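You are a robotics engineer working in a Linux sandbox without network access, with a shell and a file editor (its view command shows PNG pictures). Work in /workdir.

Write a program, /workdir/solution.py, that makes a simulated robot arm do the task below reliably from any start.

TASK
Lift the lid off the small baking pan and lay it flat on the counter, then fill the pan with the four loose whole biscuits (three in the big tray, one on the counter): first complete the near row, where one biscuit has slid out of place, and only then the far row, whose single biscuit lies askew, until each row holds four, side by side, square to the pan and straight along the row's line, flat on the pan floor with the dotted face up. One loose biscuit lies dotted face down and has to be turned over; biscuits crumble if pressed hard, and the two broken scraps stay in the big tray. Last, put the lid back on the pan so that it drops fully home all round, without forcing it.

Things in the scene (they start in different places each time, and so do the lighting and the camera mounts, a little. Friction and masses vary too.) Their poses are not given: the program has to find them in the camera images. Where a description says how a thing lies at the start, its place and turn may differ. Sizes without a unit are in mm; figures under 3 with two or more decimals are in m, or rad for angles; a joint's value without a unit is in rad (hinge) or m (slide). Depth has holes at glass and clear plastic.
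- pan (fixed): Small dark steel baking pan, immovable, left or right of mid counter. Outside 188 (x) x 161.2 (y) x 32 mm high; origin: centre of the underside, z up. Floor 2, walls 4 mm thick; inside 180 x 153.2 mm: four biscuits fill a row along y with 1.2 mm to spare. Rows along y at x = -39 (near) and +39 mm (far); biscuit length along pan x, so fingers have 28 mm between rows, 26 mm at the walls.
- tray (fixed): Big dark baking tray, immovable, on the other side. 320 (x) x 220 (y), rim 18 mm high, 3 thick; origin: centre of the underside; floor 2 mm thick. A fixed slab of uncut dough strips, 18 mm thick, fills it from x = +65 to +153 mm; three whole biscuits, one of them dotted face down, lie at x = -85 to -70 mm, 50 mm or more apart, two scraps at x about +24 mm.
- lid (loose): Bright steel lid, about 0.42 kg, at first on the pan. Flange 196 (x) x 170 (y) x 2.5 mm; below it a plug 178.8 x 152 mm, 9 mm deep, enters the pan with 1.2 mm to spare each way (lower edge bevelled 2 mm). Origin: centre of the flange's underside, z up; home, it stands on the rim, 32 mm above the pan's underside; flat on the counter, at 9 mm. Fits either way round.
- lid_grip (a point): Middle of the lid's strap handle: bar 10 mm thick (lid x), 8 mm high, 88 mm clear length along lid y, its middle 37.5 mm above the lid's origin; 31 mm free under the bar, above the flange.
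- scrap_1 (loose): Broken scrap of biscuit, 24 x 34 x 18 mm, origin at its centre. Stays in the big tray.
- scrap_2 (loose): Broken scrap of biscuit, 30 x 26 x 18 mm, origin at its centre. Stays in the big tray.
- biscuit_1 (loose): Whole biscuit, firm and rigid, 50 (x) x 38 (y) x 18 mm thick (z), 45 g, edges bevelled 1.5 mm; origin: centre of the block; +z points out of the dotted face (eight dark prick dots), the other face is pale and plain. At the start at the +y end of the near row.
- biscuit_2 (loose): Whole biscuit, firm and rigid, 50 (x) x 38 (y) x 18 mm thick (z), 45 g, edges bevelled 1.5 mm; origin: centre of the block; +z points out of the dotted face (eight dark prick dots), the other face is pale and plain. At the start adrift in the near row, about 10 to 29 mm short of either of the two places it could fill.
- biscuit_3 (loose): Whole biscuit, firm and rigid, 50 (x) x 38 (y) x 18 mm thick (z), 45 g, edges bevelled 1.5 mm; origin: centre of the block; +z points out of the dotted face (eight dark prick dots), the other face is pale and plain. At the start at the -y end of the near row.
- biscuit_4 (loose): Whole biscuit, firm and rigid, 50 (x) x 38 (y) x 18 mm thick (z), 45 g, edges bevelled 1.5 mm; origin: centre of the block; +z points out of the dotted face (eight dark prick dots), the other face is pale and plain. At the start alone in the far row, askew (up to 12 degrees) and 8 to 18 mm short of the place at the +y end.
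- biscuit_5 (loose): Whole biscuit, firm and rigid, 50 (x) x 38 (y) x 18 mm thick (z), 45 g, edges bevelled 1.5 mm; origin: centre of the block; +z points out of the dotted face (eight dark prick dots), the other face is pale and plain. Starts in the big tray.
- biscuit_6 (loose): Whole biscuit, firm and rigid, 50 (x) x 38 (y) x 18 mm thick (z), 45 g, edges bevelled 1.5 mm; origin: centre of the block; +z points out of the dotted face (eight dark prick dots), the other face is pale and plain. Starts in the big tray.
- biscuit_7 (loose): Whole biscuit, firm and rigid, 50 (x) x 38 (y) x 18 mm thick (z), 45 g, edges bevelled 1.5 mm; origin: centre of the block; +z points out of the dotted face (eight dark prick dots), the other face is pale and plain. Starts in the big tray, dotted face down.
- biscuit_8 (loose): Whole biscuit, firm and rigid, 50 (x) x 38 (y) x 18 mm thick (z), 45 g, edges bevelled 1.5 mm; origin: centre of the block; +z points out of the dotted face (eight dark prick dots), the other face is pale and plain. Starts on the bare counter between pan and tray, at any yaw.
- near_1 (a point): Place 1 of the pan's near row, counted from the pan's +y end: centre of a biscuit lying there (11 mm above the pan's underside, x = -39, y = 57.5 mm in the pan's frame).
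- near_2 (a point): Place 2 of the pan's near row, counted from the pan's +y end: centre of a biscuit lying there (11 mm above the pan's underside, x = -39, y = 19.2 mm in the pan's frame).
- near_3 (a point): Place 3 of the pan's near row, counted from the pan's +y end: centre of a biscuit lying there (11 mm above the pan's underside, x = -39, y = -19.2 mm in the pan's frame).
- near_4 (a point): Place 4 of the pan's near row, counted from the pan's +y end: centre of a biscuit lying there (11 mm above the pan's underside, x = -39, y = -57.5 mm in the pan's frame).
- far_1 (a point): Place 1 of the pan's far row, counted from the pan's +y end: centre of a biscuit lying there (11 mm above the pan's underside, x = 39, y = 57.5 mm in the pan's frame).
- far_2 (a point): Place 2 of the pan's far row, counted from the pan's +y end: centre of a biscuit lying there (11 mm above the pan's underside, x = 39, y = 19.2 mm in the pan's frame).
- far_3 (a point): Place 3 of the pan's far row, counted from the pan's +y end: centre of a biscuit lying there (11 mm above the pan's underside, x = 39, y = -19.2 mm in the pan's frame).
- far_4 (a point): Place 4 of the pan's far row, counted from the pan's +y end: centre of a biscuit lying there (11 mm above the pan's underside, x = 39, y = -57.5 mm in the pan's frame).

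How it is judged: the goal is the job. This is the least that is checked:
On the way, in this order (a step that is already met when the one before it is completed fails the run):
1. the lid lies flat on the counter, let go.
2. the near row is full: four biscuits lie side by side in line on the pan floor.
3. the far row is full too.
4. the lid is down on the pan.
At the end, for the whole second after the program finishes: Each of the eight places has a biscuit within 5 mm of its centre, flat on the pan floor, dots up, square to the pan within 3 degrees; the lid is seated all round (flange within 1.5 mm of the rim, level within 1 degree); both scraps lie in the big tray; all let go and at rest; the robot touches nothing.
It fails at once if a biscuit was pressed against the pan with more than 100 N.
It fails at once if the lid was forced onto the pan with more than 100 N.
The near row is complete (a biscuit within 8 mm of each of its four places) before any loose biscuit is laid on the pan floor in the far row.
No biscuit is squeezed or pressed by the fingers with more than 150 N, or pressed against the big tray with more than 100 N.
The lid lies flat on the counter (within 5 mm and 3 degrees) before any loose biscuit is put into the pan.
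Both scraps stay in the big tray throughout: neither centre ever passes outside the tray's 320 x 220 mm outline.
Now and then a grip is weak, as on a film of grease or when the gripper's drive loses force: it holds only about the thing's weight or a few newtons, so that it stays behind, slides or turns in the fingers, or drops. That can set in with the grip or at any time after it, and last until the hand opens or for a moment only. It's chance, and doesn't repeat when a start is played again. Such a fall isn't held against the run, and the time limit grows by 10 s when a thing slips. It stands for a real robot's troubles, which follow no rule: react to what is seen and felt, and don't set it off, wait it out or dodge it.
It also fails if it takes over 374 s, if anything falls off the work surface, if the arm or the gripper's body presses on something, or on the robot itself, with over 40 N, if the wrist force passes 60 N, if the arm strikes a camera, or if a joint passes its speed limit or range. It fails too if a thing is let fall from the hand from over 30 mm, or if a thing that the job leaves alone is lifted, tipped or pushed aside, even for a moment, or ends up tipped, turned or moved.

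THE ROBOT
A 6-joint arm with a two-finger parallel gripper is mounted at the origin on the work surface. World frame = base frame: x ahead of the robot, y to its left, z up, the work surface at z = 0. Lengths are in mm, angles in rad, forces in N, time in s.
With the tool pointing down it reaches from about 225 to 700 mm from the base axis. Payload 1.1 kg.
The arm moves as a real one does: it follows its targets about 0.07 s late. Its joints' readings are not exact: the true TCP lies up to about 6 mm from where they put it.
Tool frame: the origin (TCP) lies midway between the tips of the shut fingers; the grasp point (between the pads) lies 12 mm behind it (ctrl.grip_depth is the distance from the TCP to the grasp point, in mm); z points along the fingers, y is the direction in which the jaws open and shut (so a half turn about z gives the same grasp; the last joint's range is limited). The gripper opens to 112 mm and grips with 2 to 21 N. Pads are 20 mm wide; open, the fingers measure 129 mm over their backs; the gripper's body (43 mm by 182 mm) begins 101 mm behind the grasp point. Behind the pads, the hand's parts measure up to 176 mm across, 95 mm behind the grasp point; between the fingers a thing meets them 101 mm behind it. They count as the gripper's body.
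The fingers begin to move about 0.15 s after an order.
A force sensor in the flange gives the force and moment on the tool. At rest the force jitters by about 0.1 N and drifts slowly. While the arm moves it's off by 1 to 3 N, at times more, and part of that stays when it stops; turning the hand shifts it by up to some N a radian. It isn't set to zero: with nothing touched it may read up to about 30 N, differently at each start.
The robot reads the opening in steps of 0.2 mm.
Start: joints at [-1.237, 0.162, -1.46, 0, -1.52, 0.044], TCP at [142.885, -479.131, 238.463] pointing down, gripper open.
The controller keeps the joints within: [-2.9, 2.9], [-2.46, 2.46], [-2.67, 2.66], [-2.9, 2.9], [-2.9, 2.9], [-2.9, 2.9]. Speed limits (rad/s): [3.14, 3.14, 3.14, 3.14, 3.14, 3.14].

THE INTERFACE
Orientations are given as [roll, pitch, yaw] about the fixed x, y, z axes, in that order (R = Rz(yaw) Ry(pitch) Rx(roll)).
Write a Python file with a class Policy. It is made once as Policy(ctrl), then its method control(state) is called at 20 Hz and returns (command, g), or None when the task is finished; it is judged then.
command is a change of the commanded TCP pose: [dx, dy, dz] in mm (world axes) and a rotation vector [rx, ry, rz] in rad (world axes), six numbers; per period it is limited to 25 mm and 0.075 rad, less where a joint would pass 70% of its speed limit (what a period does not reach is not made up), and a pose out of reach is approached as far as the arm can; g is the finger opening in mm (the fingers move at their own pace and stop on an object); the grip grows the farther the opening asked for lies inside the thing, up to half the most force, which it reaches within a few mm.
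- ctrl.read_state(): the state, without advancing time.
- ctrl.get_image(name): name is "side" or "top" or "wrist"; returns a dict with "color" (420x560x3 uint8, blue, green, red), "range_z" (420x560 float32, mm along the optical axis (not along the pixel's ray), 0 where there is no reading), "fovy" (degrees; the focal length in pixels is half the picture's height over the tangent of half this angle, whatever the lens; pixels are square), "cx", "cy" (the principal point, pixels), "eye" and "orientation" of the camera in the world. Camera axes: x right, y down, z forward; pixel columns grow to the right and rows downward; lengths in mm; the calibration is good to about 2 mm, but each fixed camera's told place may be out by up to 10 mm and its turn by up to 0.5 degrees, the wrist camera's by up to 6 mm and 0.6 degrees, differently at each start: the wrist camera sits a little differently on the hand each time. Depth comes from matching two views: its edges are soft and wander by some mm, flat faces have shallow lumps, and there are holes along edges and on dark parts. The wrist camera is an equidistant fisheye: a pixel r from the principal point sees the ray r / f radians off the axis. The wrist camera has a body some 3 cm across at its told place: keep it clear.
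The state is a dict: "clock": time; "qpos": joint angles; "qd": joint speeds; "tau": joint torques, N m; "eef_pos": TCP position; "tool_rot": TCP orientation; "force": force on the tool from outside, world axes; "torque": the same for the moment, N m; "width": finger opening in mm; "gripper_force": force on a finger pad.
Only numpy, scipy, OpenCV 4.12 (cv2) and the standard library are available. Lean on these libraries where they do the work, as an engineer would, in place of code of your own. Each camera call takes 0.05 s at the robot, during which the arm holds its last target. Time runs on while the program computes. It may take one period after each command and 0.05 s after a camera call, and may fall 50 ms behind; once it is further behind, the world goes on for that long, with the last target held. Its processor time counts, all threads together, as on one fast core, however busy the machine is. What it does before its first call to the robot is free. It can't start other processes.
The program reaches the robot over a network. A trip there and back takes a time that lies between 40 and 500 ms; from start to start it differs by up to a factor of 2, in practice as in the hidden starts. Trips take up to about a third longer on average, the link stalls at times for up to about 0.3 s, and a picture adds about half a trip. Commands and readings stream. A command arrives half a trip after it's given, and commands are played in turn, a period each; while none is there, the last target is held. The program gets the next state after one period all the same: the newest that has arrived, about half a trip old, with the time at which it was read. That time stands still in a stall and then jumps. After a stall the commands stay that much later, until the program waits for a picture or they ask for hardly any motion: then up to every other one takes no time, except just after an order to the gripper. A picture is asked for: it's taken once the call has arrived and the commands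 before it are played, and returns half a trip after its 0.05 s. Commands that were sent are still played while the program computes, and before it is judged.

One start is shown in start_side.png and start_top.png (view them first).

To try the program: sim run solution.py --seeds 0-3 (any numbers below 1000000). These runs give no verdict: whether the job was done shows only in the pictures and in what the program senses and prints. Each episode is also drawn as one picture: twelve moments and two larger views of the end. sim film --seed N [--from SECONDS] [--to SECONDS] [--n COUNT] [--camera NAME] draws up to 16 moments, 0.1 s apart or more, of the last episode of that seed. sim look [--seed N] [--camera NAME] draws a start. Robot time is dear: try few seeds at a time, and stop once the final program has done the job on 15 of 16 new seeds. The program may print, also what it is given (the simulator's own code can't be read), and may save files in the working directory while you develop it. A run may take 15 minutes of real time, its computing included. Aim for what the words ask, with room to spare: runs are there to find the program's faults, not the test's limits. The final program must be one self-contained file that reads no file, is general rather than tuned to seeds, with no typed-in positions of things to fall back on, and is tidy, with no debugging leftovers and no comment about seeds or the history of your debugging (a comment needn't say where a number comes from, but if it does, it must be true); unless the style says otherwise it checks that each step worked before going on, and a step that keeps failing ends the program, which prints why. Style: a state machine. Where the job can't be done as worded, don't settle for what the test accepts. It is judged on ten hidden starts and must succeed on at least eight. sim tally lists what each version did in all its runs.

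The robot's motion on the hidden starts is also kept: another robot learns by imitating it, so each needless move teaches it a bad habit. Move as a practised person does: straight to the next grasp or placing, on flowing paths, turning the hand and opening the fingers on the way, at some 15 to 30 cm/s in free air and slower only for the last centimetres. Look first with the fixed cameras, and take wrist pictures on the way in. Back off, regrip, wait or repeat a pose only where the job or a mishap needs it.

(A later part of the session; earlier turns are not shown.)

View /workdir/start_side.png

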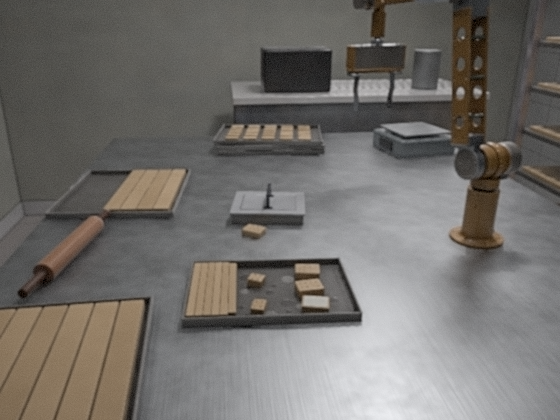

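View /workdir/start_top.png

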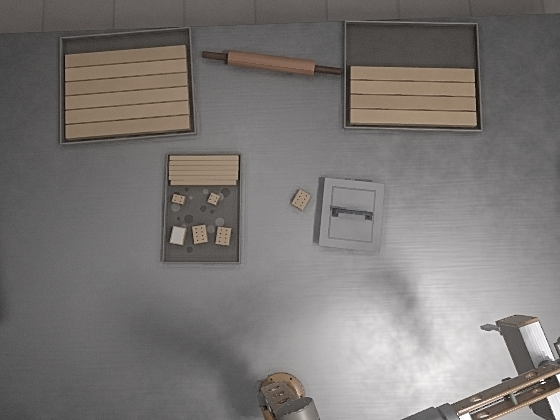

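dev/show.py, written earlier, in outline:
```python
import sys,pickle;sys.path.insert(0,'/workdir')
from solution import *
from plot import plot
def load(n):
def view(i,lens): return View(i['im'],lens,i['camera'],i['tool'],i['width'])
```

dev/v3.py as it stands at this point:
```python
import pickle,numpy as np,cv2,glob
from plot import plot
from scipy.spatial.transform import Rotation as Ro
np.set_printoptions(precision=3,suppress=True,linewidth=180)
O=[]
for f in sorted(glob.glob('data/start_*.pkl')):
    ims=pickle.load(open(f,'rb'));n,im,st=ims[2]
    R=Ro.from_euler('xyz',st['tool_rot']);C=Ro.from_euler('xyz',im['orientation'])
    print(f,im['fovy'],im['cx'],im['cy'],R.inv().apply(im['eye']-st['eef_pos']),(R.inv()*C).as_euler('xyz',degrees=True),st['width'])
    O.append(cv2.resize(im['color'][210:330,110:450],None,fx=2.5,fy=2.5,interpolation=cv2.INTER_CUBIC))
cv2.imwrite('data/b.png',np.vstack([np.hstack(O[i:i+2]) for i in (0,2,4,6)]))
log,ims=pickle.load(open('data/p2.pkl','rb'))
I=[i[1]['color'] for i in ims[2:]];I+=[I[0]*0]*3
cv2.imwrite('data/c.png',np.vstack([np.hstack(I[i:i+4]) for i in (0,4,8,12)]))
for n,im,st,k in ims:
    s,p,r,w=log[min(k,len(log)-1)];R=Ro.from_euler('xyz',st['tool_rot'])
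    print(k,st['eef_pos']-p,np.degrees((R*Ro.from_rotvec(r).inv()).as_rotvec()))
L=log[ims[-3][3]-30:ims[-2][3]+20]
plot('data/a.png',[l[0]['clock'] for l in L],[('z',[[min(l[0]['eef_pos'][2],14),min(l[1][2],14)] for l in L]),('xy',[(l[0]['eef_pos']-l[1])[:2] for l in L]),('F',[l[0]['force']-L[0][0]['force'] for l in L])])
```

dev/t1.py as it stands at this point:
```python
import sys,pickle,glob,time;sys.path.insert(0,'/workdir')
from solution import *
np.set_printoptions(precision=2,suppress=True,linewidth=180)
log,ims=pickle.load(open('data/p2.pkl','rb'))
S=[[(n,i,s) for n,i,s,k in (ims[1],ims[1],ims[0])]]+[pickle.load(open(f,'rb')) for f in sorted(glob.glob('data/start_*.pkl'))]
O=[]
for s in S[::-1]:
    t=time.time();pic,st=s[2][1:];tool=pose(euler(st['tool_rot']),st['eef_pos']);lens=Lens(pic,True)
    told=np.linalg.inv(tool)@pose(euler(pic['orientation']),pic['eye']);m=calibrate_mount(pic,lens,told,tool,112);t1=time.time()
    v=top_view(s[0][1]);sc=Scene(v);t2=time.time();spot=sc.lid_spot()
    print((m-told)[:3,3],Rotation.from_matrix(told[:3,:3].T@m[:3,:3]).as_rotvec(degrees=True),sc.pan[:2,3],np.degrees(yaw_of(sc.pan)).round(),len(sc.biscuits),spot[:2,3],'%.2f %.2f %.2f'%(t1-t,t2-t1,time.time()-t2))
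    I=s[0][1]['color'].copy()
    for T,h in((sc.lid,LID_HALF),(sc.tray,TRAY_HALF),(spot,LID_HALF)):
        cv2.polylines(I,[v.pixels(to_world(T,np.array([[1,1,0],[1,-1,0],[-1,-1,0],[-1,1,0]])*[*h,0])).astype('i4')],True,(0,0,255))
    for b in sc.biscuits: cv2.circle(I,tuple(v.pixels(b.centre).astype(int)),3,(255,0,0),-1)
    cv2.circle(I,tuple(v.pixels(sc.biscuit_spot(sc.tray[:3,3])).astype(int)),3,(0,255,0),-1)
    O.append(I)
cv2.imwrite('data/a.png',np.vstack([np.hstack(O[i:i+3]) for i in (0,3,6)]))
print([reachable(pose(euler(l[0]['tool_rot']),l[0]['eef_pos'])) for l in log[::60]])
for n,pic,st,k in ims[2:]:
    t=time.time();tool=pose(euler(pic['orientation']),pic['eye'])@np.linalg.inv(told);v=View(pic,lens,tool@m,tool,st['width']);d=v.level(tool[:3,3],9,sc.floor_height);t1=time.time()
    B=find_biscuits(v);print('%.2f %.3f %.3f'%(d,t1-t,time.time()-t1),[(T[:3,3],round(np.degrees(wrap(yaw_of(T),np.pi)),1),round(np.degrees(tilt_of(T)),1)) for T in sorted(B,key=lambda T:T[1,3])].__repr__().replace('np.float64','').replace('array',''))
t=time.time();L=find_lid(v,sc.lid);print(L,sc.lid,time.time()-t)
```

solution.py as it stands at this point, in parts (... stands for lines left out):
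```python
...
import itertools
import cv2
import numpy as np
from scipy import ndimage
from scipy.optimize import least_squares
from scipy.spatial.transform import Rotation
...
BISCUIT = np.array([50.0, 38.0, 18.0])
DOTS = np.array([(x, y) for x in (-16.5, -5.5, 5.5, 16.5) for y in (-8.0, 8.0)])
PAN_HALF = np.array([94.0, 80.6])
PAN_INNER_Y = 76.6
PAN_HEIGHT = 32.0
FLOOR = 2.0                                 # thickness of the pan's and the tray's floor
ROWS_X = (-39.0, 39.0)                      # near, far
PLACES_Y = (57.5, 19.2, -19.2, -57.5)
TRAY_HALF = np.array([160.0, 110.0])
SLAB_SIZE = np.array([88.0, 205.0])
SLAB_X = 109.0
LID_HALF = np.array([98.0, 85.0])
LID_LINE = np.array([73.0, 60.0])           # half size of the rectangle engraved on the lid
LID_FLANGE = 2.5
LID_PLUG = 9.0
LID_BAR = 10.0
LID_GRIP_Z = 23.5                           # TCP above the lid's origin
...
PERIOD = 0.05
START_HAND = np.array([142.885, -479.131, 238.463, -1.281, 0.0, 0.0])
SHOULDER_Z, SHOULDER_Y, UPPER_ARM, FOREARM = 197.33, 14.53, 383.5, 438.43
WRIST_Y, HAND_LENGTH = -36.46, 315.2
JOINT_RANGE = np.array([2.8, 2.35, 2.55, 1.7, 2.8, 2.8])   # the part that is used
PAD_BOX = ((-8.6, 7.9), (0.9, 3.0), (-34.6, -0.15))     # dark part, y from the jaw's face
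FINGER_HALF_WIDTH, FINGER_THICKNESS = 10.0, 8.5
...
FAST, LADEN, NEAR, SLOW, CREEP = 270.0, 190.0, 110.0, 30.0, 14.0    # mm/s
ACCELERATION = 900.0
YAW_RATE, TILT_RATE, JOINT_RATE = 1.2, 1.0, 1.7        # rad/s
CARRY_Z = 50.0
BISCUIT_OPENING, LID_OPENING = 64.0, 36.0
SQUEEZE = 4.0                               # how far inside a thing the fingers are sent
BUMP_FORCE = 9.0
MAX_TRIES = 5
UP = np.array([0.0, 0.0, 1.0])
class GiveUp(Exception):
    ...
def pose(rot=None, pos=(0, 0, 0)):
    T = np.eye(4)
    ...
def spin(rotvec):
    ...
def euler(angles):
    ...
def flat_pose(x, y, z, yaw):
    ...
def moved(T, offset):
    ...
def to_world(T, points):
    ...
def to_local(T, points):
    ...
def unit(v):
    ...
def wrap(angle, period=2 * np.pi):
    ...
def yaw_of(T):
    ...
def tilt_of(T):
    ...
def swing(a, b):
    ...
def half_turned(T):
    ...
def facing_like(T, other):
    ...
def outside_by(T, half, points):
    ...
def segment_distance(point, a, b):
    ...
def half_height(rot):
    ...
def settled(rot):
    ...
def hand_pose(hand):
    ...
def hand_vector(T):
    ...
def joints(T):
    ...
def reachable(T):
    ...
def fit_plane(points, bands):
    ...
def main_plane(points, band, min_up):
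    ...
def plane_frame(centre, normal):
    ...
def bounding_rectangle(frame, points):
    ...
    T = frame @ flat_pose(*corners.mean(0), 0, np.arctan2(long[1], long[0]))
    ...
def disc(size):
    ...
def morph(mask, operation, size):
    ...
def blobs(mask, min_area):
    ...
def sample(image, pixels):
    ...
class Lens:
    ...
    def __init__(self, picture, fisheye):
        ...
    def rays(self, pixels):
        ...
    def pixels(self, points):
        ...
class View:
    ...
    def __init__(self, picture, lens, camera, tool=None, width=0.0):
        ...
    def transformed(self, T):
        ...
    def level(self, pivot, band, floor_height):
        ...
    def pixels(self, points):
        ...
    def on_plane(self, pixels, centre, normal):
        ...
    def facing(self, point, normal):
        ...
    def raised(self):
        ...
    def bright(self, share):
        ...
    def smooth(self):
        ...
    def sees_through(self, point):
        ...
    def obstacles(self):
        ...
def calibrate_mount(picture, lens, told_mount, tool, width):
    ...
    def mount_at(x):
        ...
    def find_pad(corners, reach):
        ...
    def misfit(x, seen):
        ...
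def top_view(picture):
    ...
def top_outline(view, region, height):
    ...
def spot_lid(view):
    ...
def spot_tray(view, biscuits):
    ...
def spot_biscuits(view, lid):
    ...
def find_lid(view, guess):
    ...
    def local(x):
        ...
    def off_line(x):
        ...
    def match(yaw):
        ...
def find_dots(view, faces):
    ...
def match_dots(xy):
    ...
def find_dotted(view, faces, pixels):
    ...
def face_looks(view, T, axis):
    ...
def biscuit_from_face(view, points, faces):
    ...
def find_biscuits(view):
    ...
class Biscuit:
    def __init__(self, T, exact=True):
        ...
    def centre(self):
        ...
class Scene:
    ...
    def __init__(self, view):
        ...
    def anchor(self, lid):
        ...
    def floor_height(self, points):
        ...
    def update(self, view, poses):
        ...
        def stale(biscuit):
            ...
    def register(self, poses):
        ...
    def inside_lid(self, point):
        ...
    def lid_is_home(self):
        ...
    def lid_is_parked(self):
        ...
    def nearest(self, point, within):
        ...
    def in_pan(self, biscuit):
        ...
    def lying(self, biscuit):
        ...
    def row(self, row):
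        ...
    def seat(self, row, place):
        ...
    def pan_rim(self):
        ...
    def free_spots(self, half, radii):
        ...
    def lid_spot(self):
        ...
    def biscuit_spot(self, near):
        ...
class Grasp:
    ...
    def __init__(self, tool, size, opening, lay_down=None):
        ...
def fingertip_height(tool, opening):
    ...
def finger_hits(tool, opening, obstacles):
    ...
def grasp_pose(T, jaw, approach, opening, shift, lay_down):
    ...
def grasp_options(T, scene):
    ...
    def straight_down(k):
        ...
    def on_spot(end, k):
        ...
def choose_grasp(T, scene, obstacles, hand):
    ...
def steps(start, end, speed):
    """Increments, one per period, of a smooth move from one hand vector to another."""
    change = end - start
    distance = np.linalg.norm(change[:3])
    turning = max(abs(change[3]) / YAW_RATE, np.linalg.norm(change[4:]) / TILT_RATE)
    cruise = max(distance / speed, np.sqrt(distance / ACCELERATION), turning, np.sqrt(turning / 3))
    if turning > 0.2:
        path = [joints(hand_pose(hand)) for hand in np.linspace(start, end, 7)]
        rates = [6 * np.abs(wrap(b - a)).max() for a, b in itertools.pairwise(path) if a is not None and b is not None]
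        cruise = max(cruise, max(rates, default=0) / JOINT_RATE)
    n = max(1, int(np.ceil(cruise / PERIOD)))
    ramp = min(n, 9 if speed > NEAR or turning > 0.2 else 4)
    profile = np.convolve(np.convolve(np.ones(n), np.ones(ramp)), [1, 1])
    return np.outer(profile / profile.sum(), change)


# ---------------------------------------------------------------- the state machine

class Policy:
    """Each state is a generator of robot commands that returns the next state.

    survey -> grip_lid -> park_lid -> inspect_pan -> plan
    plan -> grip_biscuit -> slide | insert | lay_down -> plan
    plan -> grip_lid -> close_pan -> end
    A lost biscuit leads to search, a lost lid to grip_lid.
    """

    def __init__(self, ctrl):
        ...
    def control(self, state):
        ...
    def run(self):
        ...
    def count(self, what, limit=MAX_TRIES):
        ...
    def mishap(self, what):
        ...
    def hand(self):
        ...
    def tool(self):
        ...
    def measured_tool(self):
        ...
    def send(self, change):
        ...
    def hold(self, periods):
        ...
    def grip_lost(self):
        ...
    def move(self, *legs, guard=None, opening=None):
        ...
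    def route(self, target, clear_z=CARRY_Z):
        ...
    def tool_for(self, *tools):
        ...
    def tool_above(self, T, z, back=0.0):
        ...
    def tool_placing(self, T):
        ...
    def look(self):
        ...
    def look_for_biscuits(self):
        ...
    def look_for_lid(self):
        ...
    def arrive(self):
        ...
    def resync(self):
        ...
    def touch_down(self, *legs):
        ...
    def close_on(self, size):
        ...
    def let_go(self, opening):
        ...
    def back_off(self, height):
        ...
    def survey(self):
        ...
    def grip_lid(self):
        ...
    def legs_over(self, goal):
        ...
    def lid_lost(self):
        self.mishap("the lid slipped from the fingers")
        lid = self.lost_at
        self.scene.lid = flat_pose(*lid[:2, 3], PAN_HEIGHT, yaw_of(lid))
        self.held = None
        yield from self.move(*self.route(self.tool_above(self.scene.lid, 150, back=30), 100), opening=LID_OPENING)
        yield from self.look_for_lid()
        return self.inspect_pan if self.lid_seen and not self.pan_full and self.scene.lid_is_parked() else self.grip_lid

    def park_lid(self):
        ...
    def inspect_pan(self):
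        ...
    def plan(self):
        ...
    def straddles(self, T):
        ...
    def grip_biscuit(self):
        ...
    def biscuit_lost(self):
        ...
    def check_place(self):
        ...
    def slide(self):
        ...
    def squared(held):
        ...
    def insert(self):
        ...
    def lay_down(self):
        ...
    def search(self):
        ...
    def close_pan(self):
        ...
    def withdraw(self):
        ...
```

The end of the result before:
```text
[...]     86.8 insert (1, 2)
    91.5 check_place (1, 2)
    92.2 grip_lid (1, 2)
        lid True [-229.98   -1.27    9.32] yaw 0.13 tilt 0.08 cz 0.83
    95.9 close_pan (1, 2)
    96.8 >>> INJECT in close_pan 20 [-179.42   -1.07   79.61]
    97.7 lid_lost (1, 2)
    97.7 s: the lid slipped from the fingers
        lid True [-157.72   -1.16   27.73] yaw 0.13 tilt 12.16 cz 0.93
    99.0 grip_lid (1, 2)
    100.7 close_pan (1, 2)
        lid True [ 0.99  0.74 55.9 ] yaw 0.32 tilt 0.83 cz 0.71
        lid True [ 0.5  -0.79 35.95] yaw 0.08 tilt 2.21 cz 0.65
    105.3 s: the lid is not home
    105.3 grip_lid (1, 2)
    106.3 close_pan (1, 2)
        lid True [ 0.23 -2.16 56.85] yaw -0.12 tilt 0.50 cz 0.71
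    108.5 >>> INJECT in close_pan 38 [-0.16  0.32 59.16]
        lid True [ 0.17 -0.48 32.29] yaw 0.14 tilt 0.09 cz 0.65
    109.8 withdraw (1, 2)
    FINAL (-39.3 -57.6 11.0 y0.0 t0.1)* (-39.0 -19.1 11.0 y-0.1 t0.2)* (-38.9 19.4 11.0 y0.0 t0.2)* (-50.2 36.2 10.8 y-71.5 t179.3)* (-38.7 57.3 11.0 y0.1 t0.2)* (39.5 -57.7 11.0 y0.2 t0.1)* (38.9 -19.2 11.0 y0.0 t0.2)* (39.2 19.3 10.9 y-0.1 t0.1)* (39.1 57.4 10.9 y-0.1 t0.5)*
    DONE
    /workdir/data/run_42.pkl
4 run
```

```bash
cd /workdir; awk '/^seed 7/,/^seed 8/' data/out.txt | sed -n '/29.5 insert/,/51.5 grip/p;/78.5 check/,$p' | cut -c1-330; awk '/^seed 9/,/^seed 10/' data/out.txt | sed -n '/22.8 check/,/33.7/p' | cut -c1-300;  awk '/^seed 10:/,0' data/out.txt | sed -n '/50.5 insert/,/57.2/p' | cut -c1-400; python3 dev/show.py 42 53 58; cp data/a.png data/c.png; python3 dev/show.py 42 100 111; cp data/b.png data/d.png; python3 dev/show.py 2 11 19; cp data/a.png data/e.png; python3 dev/show.py 34 31 52; python3 -c "
import cv2,numpy as np
cv2.imwrite('data/c.png',np.vstack([cv2.imread('data/%s.png'%n) for n in 'ce']))"
```

View /workdir/data/c.png

View /workdir/data/a.png

View /workdir/data/d.png

```text
    29.5 insert (0, 1)
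    31.5 >>> INJECT in insert 42 [-40.35  16.46  46.  ]
        cz 0.11 (~-335 -640) (-306.9 -574.8 11.0 y-6.7 t179.2)* (-305.0 -514.6 11.1 y-15.5 t0.2)* (-38.6 -57.6 11.0 y-0.1 t0.2) (-39.2 -19.4 11.1 y-0.1 t0.3) (-38.7 20.0 19.8 y-2.2 t35.1) (-39.0 57.7 11.0 y0.1 t0.5) (40.2 42.3 11.0 y2.7 t0.9) 
    32.2 s: a biscuit cannot go in as it is held
    32.2 lay_down (0, 1)
    32.5 biscuit_lost (0, 1)
    32.5 s: a biscuit slipped from the fingers
    32.5 search (0, 1)
        cz -0.04 (~-335 -640) (-306.3 -574.7 11.0 y-6.7 t179.2)* (-304.5 -514.6 11.1 y-15.5 t0.2)* (-38.7 -57.6 11.1 y-0.2 t0.4) (-39.2 -19.4 11.1 y-0.1 t0.3) (-40.9 20.3 18.7 y0.1 t30.9) (-39.0 57.6 11.2 y-0.1 t0.2) (40.1 42.3 11.0 y2.6 t0.5) 
    33.6 plan 
    33.6 grip_biscuit (0, 1)
    35.8 insert (0, 1)
        cz 0.13 (~-335 -641) (-306.8 -575.8 11.0 y-6.7 t179.2)* (-305.0 -515.6 11.1 y-15.5 t0.2)* (-38.7 -58.5 11.1 y0.2 t0.1) (-39.3 -18.2 11.1 y0.2 t0.3) (-39.0 57.6 11.2 y-0.1 t0.2)* (40.2 41.1 11.0 y2.6 t0.2) HELD [-1.24 -0.01 -6.23] tilt 0.6 yaw -0.1
    38.5 s: a biscuit caught on its way in
    38.5 insert (0, 1)
        cz 0.12 (~-335 -641) (-306.9 -575.7 11.0 y-6.7 t179.2)* (-305.0 -515.5 11.1 y-15.5 t0.2)* (-38.7 -58.3 11.0 y0.2 t0.0) (-39.3 -18.4 11.1 y0.2 t0.1) (-39.0 57.6 11.2 y-0.1 t0.2)* (40.2 41.3 11.0 y2.6 t0.3) HELD [ -0.34  -0.02 -11.26] tilt 0.6 yaw 0.1
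    39.5 s: a biscuit cannot go in as it is held
    39.5 lay_down (0, 1)
        cz 0.12 (~-335 -641) (-306.9 -575.7 11.0 y-6.7 t179.2)* (-305.0 -515.5 11.1 y-15.5 t0.2)* (-69.5 -169.9 9.1 y-0.1 t0.1) (-38.7 -58.3 11.0 y0.2 t0.0)* (-39.3 -18.4 11.1 y0.2 t0.1)* (-39.0 57.6 11.2 y-0.1 t0.2)* (40.2 41.3 11.0 y2.6 t0.3)* 
    43.9 plan 
    43.9 grip_biscuit (0, 1)
    44.8 insert (0, 1)
        cz 0.11 (~-335 -641) (-306.8 -575.7 11.0 y-6.7 t179.2)* (-305.0 -515.5 11.1 y-15.5 t0.2)* (-38.7 -58.4 11.0 y0.2 t0.1) (-39.3 -18.3 11.1 y0.3 t0.2) (-39.0 57.6 11.2 y-0.1 t0.2)* (40.2 41.3 11.0 y2.6 t0.3) HELD [ 0.1   0.   -7.81] tilt 0.3 yaw 0.1
    48.0 s: a biscuit caught on its way in
    48.0 insert (0, 1)
        cz 0.11 (~-335 -640) (-306.8 -574.7 11.0 y-6.7 t179.2)* (-305.0 -514.5 11.1 y-15.5 t0.2)* (-38.7 -57.4 11.1 y-0.1 t0.0) (-39.3 -19.3 11.1 y-0.1 t0.4) (-39.0 57.6 11.2 y-0.1 t0.2)* (40.2 42.3 11.0 y2.5 t0.2) HELD [ 0.1  -0.   -7.83] tilt 0.6 yaw 0.1
    50.7 check_place (0, 1)
        cz 0.23 (~-335 -640) (-306.8 -574.7 11.0 y-6.7 t179.2)* (-305.0 -514.5 11.1 y-15.5 t0.2)* (-38.7 -57.4 11.0 y-0.2 t0.1) (-39.2 -19.4 11.0 y-0.1 t0.1) (-39.0 19.1 11.0 y-0.2 t0.0) (-38.9 58.1 10.9 y-0.1 t0.1) (40.2 42.3 11.0 y2.5 t0.2)* 
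    51.5 plan 
    51.5 grip_biscuit (1, 0)
    78.5 check_place (1, 1)
        cz 0.22 (-304.0 -576.8 10.9 y-7.2 t179.8)* (-136.4 -544.5 10.7 y75.6 t179.6)* (-38.6 -57.3 11.0 y-0.1 t0.1) (-39.1 -19.2 11.0 y-0.1 t0.2) (-39.0 19.2 10.9 y-0.1 t0.0) (-38.9 58.0 11.0 y-0.1 t0.4)* (39.0 -57.4 11.0 y-0.0 t0.2) (191.7 -48.9 13.0 y-7.2 t179.5) (38.5 18.4 10.9 y-0.3 t0.1) (39.2 56.9 10.9 y0.0 t0.1) 
    79.3 plan 
    79.3 grip_biscuit (1, 2)
    GAVE UP grip_biscuit the thing is out of reach
    /workdir/data/run_34.pkl
seed 8: ran (112.22 s, 0.49 s of it while the program computed)
seed 7 drawn, picture: /workdir/pics/film_24_7.png
seed 8 drawn, picture: /workdir/pics/film_24_8.png
    22.8 check_place (0, 1)
        cz 0.32 (~-308 -610) (~-297 -539) (~-275 -478) (~-107 -216) (-38.7 -57.6 11.1 y-0.1 t0.1) (-39.3 19.3 10.9 y-0.0 t0.3) (-38.9 57.5 11.0 y0.0 t0.2)* (39.7 42.3 11.0 y11.2 t0.3) 
    23.6 plan 
    23.6 grip_biscuit (0, 2)
        cz 0.23 (~-308 -610) (~-297 -539) (~-275 -478) (-102.4 -214.8 9.0 y-51.9 t0.6) (-38.7 -57.6 11.1 y-0.1 t0.1)* (-39.3 19.3 10.9 y-0.0 t0.3)* (-38.9 57.5 11.0 y0.0 t0.2)* (39.7 42.3 11.0 y11.2 t0.3)* 
    27.3 insert (0, 2)
    gripF 10.498776246649868 49.878
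    27.4 >>> INJECT in insert 2 [-102.38 -214.76    7.39]
    28.2 biscuit_lost (0, 2)
    28.2 s: a biscuit slipped from the fingers
    28.2 search (0, 2)
        cz 0.18 (~-308 -610) (~-297 -539) (~-275 -478) (-108.9 -214.9 9.1 y-50.7 t0.2) (-47.8 -58.5 11.1 y2.1 t2.9) (-39.3 19.3 10.9 y-0.0 t0.3)* (-38.9 57.5 11.0 y0.0 t0.2)* (39.7 42.3 11.0 y11.2 t0.3)* 
    29.6 plan 
    29.6 grip_biscuit (0, 3)
        cz 0.23 (~-309 -610) (~-298 -539) (~-276 -478) (-109.9 -214.9 9.1 y-50.7 t0.2)* (-39.0 -57.6 11.0 y-0.0 t0.5) (-39.5 19.4 11.0 y0.4 t0.1) (-38.8 57.4 11.0 y0.1 t0.2) (39.7 42.3 11.0 y11.2 t0.3)* 
    32.5 slide (0, 3)
    33.0 check_place (0, 3)
        cz 0.25 (~-309 -610) (~-298 -539) (~-276 -478) (-109.9 -214.9 9.1 y-50.7 t0.2)* (-38.9 -57.5 11.0 y0.0 t0.1) (-39.5 19.4 11.0 y0.4 t0.1)* (-38.8 57.4 11.0 y0.1 t0.2)* (39.7 42.3 11.0 y11.2 t0.3)* 
    33.7 plan 
    50.5 insert (1, 1)
        cz 0.67 (-39.5 -57.5 11.0 y0.0 t0.1) (-39.2 -19.1 11.0 y0.0 t0.1) (-38.8 19.2 11.0 y-0.1 t0.2) (-38.7 57.3 10.9 y-0.1 t0.1)* (39.5 -57.7 11.0 y0.1 t0.3) (39.0 57.4 11.0 y0.1 t0.2)* (~75 492) HELD [ 0.65 -0.05 -4.95] tilt 0.4 yaw 0.0
    55.1 check_place (1, 1)
        cz 0.60 (-39.4 -57.5 11.0 y0.0 t0.1) (-39.1 -18.9 10.9 y-0.1 t0.2) (-38.8 19.2 10.9 y-0.1 t0.4) (-43.6 58.9 10.9 y-0.2 t179.4) (39.4 -57.6 11.0 y0.2 t0.1) (39.0 19.4 10.9 y-0.0 t0.1) (39.0 57.3 11.0 y0.0 t0.2) (~75 492) 
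    55.8 plan 
    55.8 grip_biscuit (0, 0)
        cz 0.69 (-39.4 -57.4 11.0 y0.0 t0.3) (-39.1 -18.9 11.1 y-0.1 t0.2) (-38.9 19.4 11.0 y0.0 t0.2) (-38.7 57.3 11.0 y0.1 t0.2) (39.4 -57.6 11.0 y0.1 t0.4) (39.0 19.4 11.0 y0.0 t0.1) (39.0 57.4 11.0 y-0.0 t0.2) (~75 492) 
    57.2 plan
```

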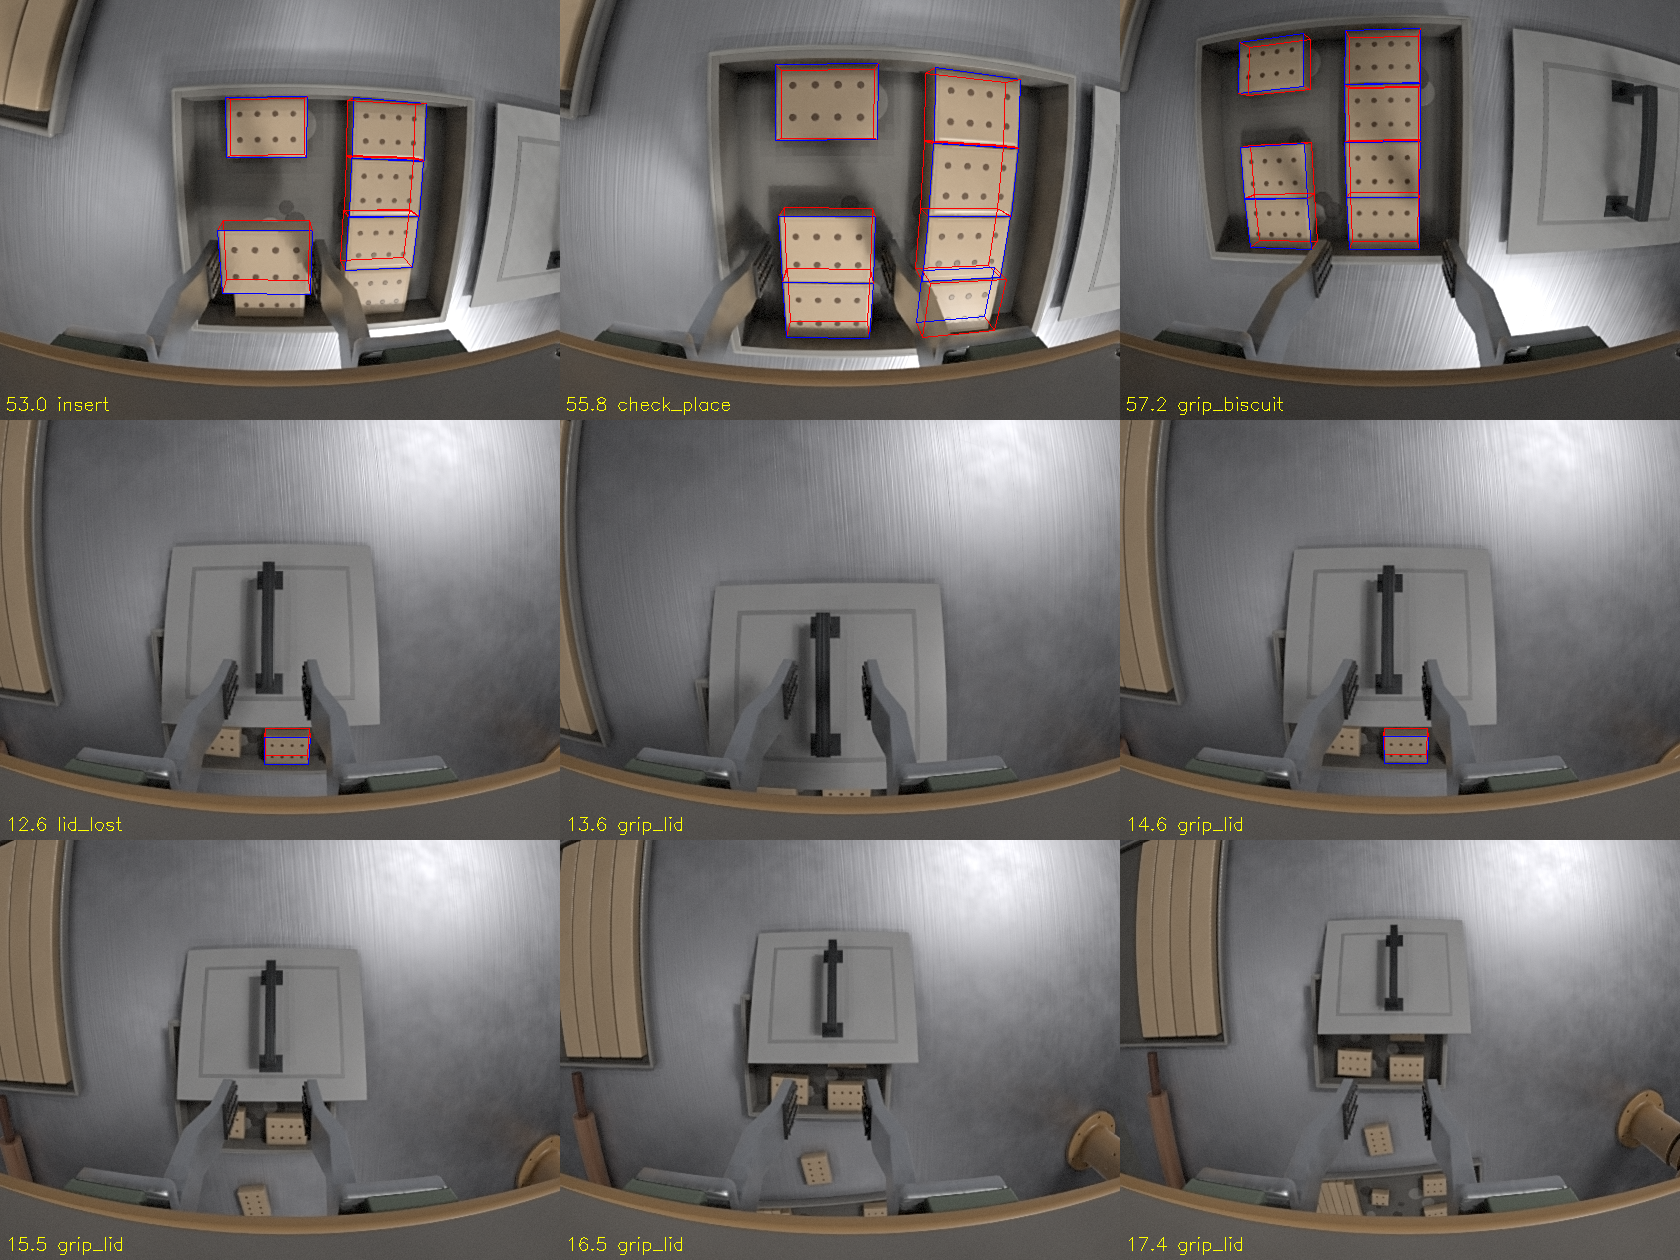

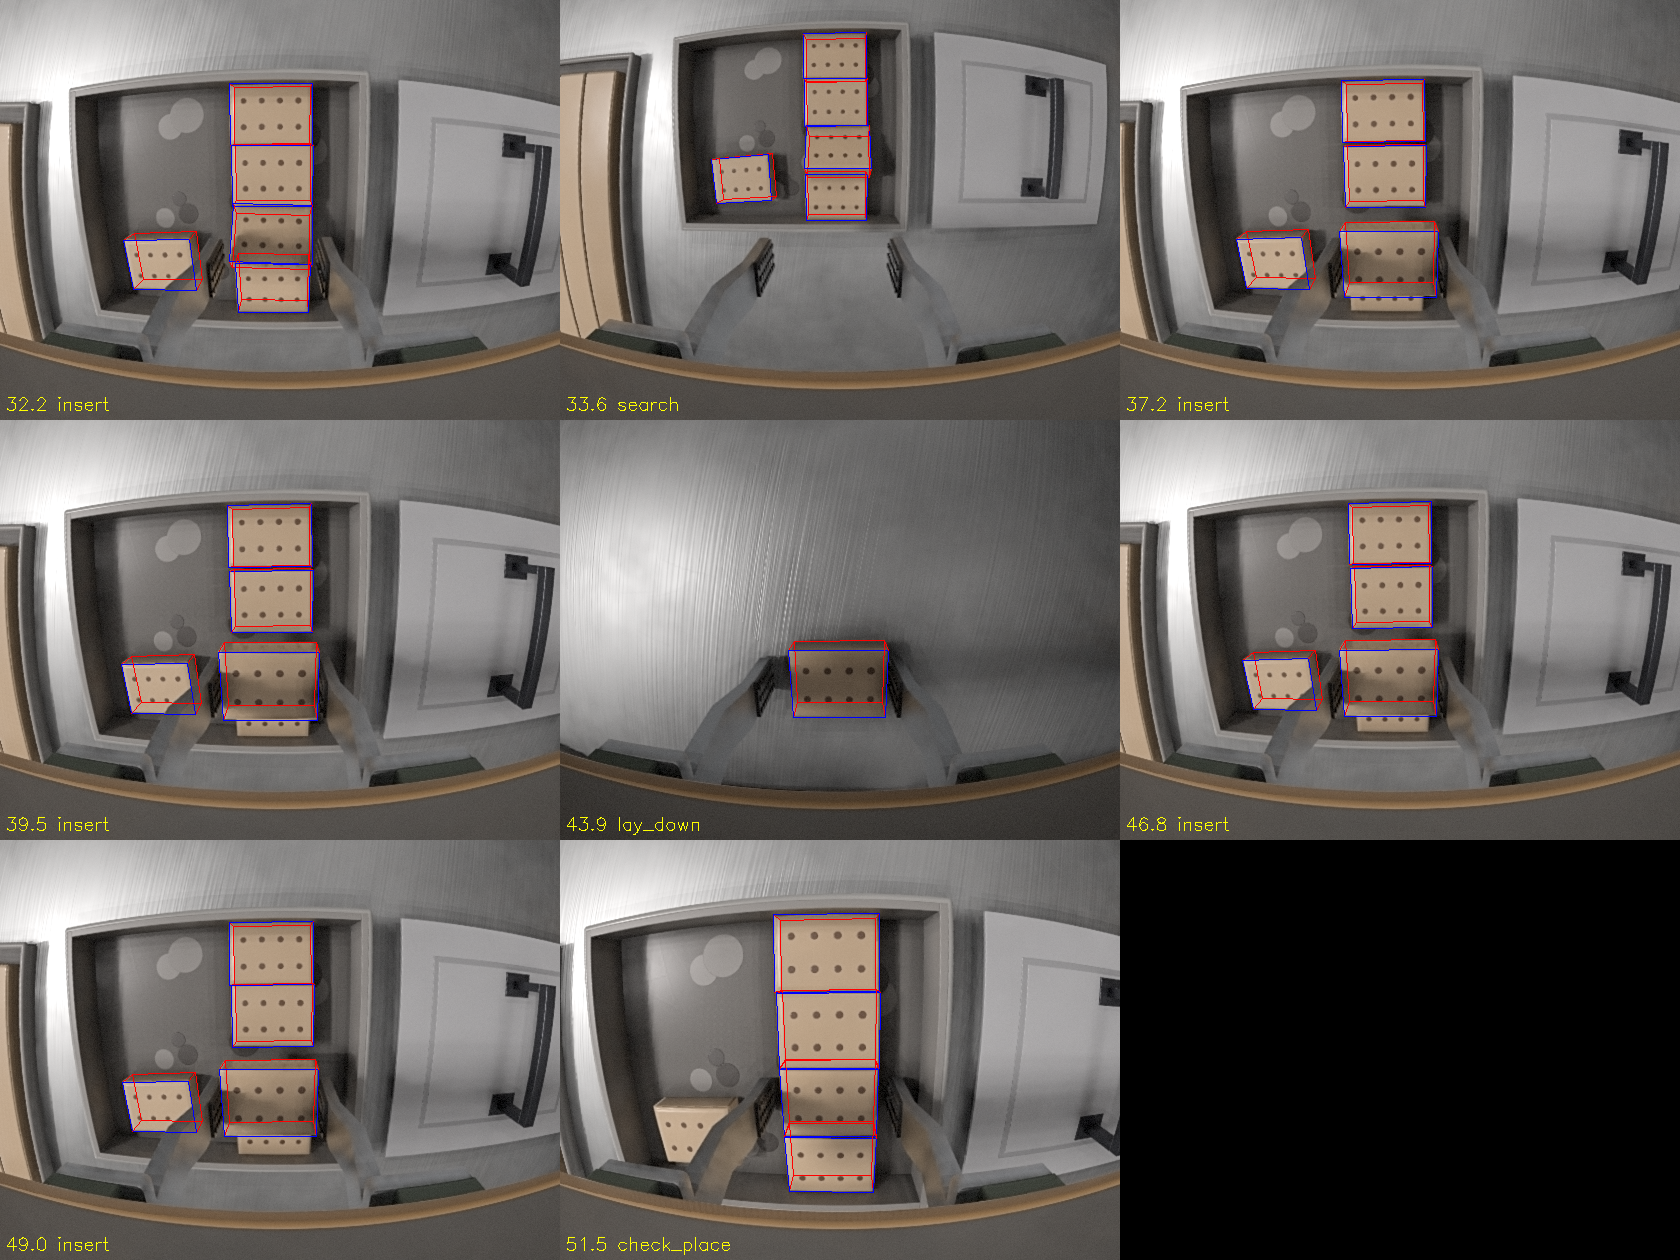

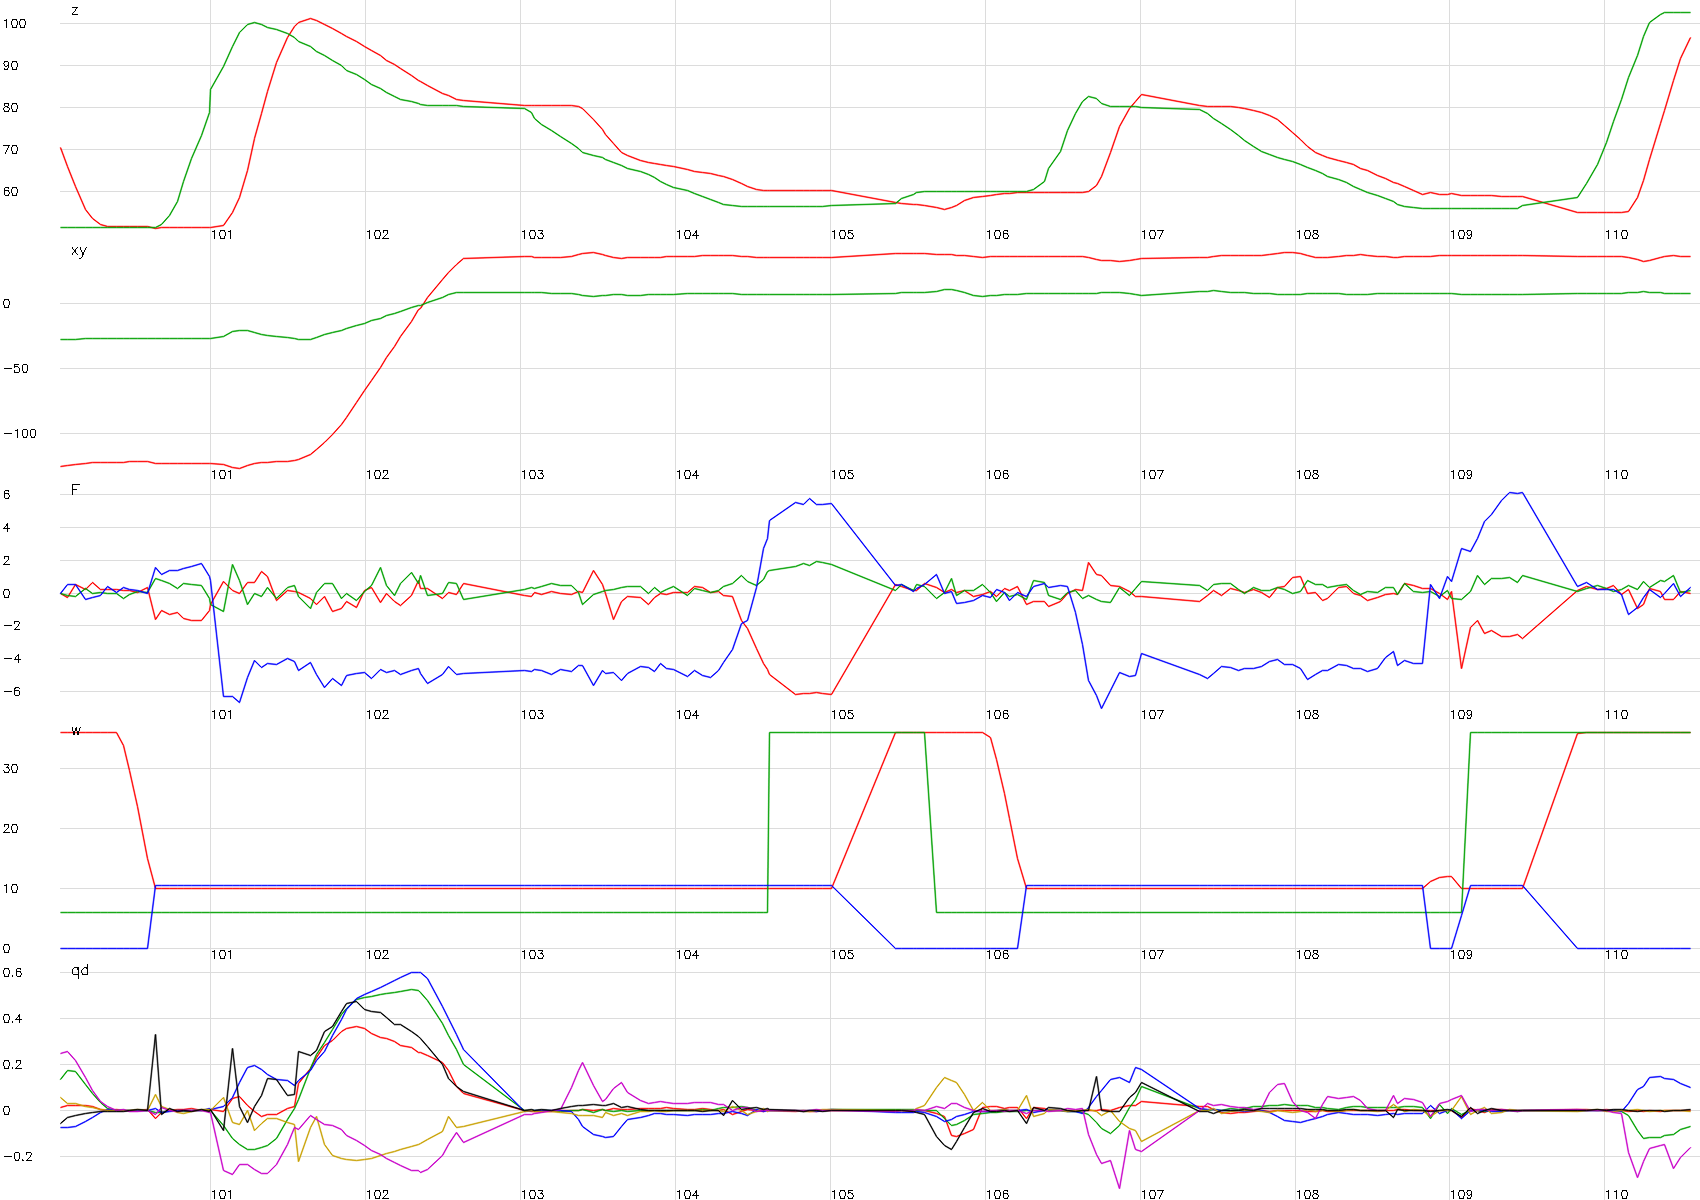

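```bash
cd /workdir; cat > dev/t7.py <<'E'
from show import *
import glob,solution as S
for f in sorted(glob.glob('data/run_*.pkl')):
    n=f[9:-4];log,W,lens=load(n)
    out=[]
    for step,zs in(('close_pan',(70,66,63)),('insert',(26,22))):
        i=0
        while i<len(log):
            if log[i][3]==step:
                j=i
                while j<len(log) and log[j][3]==step:j+=1
                seg=log[i:j];P=np.array([l[0]['eef_pos'] for l in seg]);C=np.array([l[1][:3] for l in seg])
                k=np.where((P[1:,2]<zs[1])&(P[:-1,2]>=zs[1]))[0];kc=np.where(C[:,2]>zs[1]-2)[0]
                if len(k) and len(kc): out.append(step[0]+str((P[k[-1]+1,:2]-C[kc[-1],:2]).round(1)))
                i=j
            else:i+=1
    v=view(W[0],lens);L=find_lid(v,W[0]['lid'])
    top=L@pose(None,(0,0,2.5));sc=[]
    for ax in(0,1):
        e=[]
        for s in(-1,1):
            t=np.arange(-6,6.01,.2);g=np.zeros((len(t),40,3));g[...,ax]=(s*LID_LINE[ax]+t)[:,None];g[...,1-ax]=np.linspace(-40,20,40) if ax==0 else np.r_[np.linspace(-65,-45,20),np.linspace(45,65,20)]
            p=np.median(sample(v.red,v.pixels(to_world(top,g))),1);d=np.clip(np.linspace(p[0],p[-1],len(t))-p,0,None)**2;e.append(s*LID_LINE[ax]+(d*t).sum()/d.sum())
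        sc.append((e[1]-e[0])/2)
    i=[w for w in W if w['step']=='inspect_pan'][0];B=np.array([to_local(i['pan'],T[:3,3]) for T in find_biscuits(view(i,lens))]);B=B[B[:,0]<0]
    print(n,'line',np.array(sc),'row %.2f'%(np.ptp(B[:,1])/2),'cz %.2f'%W[0]['cz'],*out)
E
python3 dev/t7.py
cat > dev/t8.py <<'E'
from show import *
import glob
O=[]
for f in sorted(glob.glob('data/run_*.pkl')):
    n=f[9:-4];log,W,lens=load(n)
    for i in W:
        v=view(i,lens)
        for T in find_biscuits(v):
            if T[2,2]<-.5:
                g=np.mgrid[-30:30:.5,-35:35:.5][::-1].transpose(1,2,0);p=v.pixels(to_world(T,np.dstack([g,g[...,0]*0-9]))).astype('f4')
                I=cv2.remap(i['im']['color'],p,None,1);c=cv2.GaussianBlur(I.astype('f4'),(0,0),1);ch=(c[...,2]-c[...,0])/(c[...,2]+5)
                o=(np.abs(g)-[25,19]).max(-1);inner=o<-7;ring=(o>-3)&(o<-.5)
                r=c[...,2];dk=1-r/cv2.morphologyEx(r,cv2.MORPH_CLOSE,disc(15))
                I=np.vstack([I,I[:30]*0]);cv2.putText(I,'%.2f %.2f %.2f'%(np.median(ch[inner]),np.percentile(ch[ring],30),dk[inner].max()),(0,132),0,.4,(0,255,255));cv2.putText(I,'%s %.0f d%.0f f%.2f'%(n,i['t'],np.linalg.norm((T-v.tool)[:2,3]),v.facing(T[:3,3],-T[:3,2])),(0,145),0,.4,(0,255,255));O.append(I)
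O+=[O[0]*0]*(-len(O)%10);cv2.imwrite('data/a.png',np.vstack([np.hstack(O[i:i+10]) for i in range(0,len(O),10)]))
E
python3 dev/t8.py
```

View /workdir/data/a.png

```text
147 line [73.1 59.9] row 85.07 cz 0.31 c[ 1.4 -1. ] i[ 0.5 -0.1] i[0.4 2.5] i[ 1.1 -0.2] i[ 0.8 -0.1]
18 line [73.34 59.83] row 57.73 cz -0.86 c[-1. -0.] i[ 0.3 -0.6] i[-0.7 -0.3] i[ 0.6 -0.3] i[ 0.4 -0.1]
2 line [72.82 59.03] row 57.21 cz 1.34 c[ 1.1 -0.5] i[0.2 0.1] i[0.2 0.1] i[ 0.6 -0. ] i[1.2 0.2]
27 line [72.8  59.45] row 57.17 cz 1.96 c[0.5 0.5] i[0.4 0.4] i[-0.  -0.1] i[ 0.1 -0.1] i[ 0.5 -0.5]
34 line [73.17 60.89] row 57.50 cz -0.04 i[ 1.1 -0.2] i[0.3 0.6] i[0.2 0.3] i[ 1.1 -0.1]
4 line [73.09 61.99] row 57.50 cz 0.52 c[ 0.  -0.5] i[ 0.6 -0.3] i[0.6 2. ] i[ 0.9 -0.5] i[ 0.7 -0.3]
42 line [72.94 60.25] row 57.30 cz 0.77 c[-0.3 -0.6] c[ 1.2 -0.9] i[ 0.4 -0.1] i[0.1 0. ] i[1.1 2. ] i[0.5 0. ]
58 line [73.2  60.58] row 57.55 cz -0.20 c[0.7 1.3] i[1.3 0.1] i[-0.  -0.2] i[ 0.8 -0.2] i[ 1.5 -1. ]
64 line [73.25 59.8 ] row 57.46 cz 0.14 c[0.3 0.2] i[ 0.6 -0.1] i[0.3 0.2] i[0.8 0.1] i[ 1.2 -0. ]
65 line [72.85 61.36] row 57.35 cz 1.25 c[ 0.  -1.1] i[ 0.  -0.1] i[0.1 0.2] i[0.3 0.6] i[1.5 0.2] i[2.  0.1]
/workdir/dev/t8.py:13: RuntimeWarning: invalid value encountered in divide
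  r=c[...,2];dk=1-r/cv2.morphologyEx(r,cv2.MORPH_CLOSE,disc(15))
```

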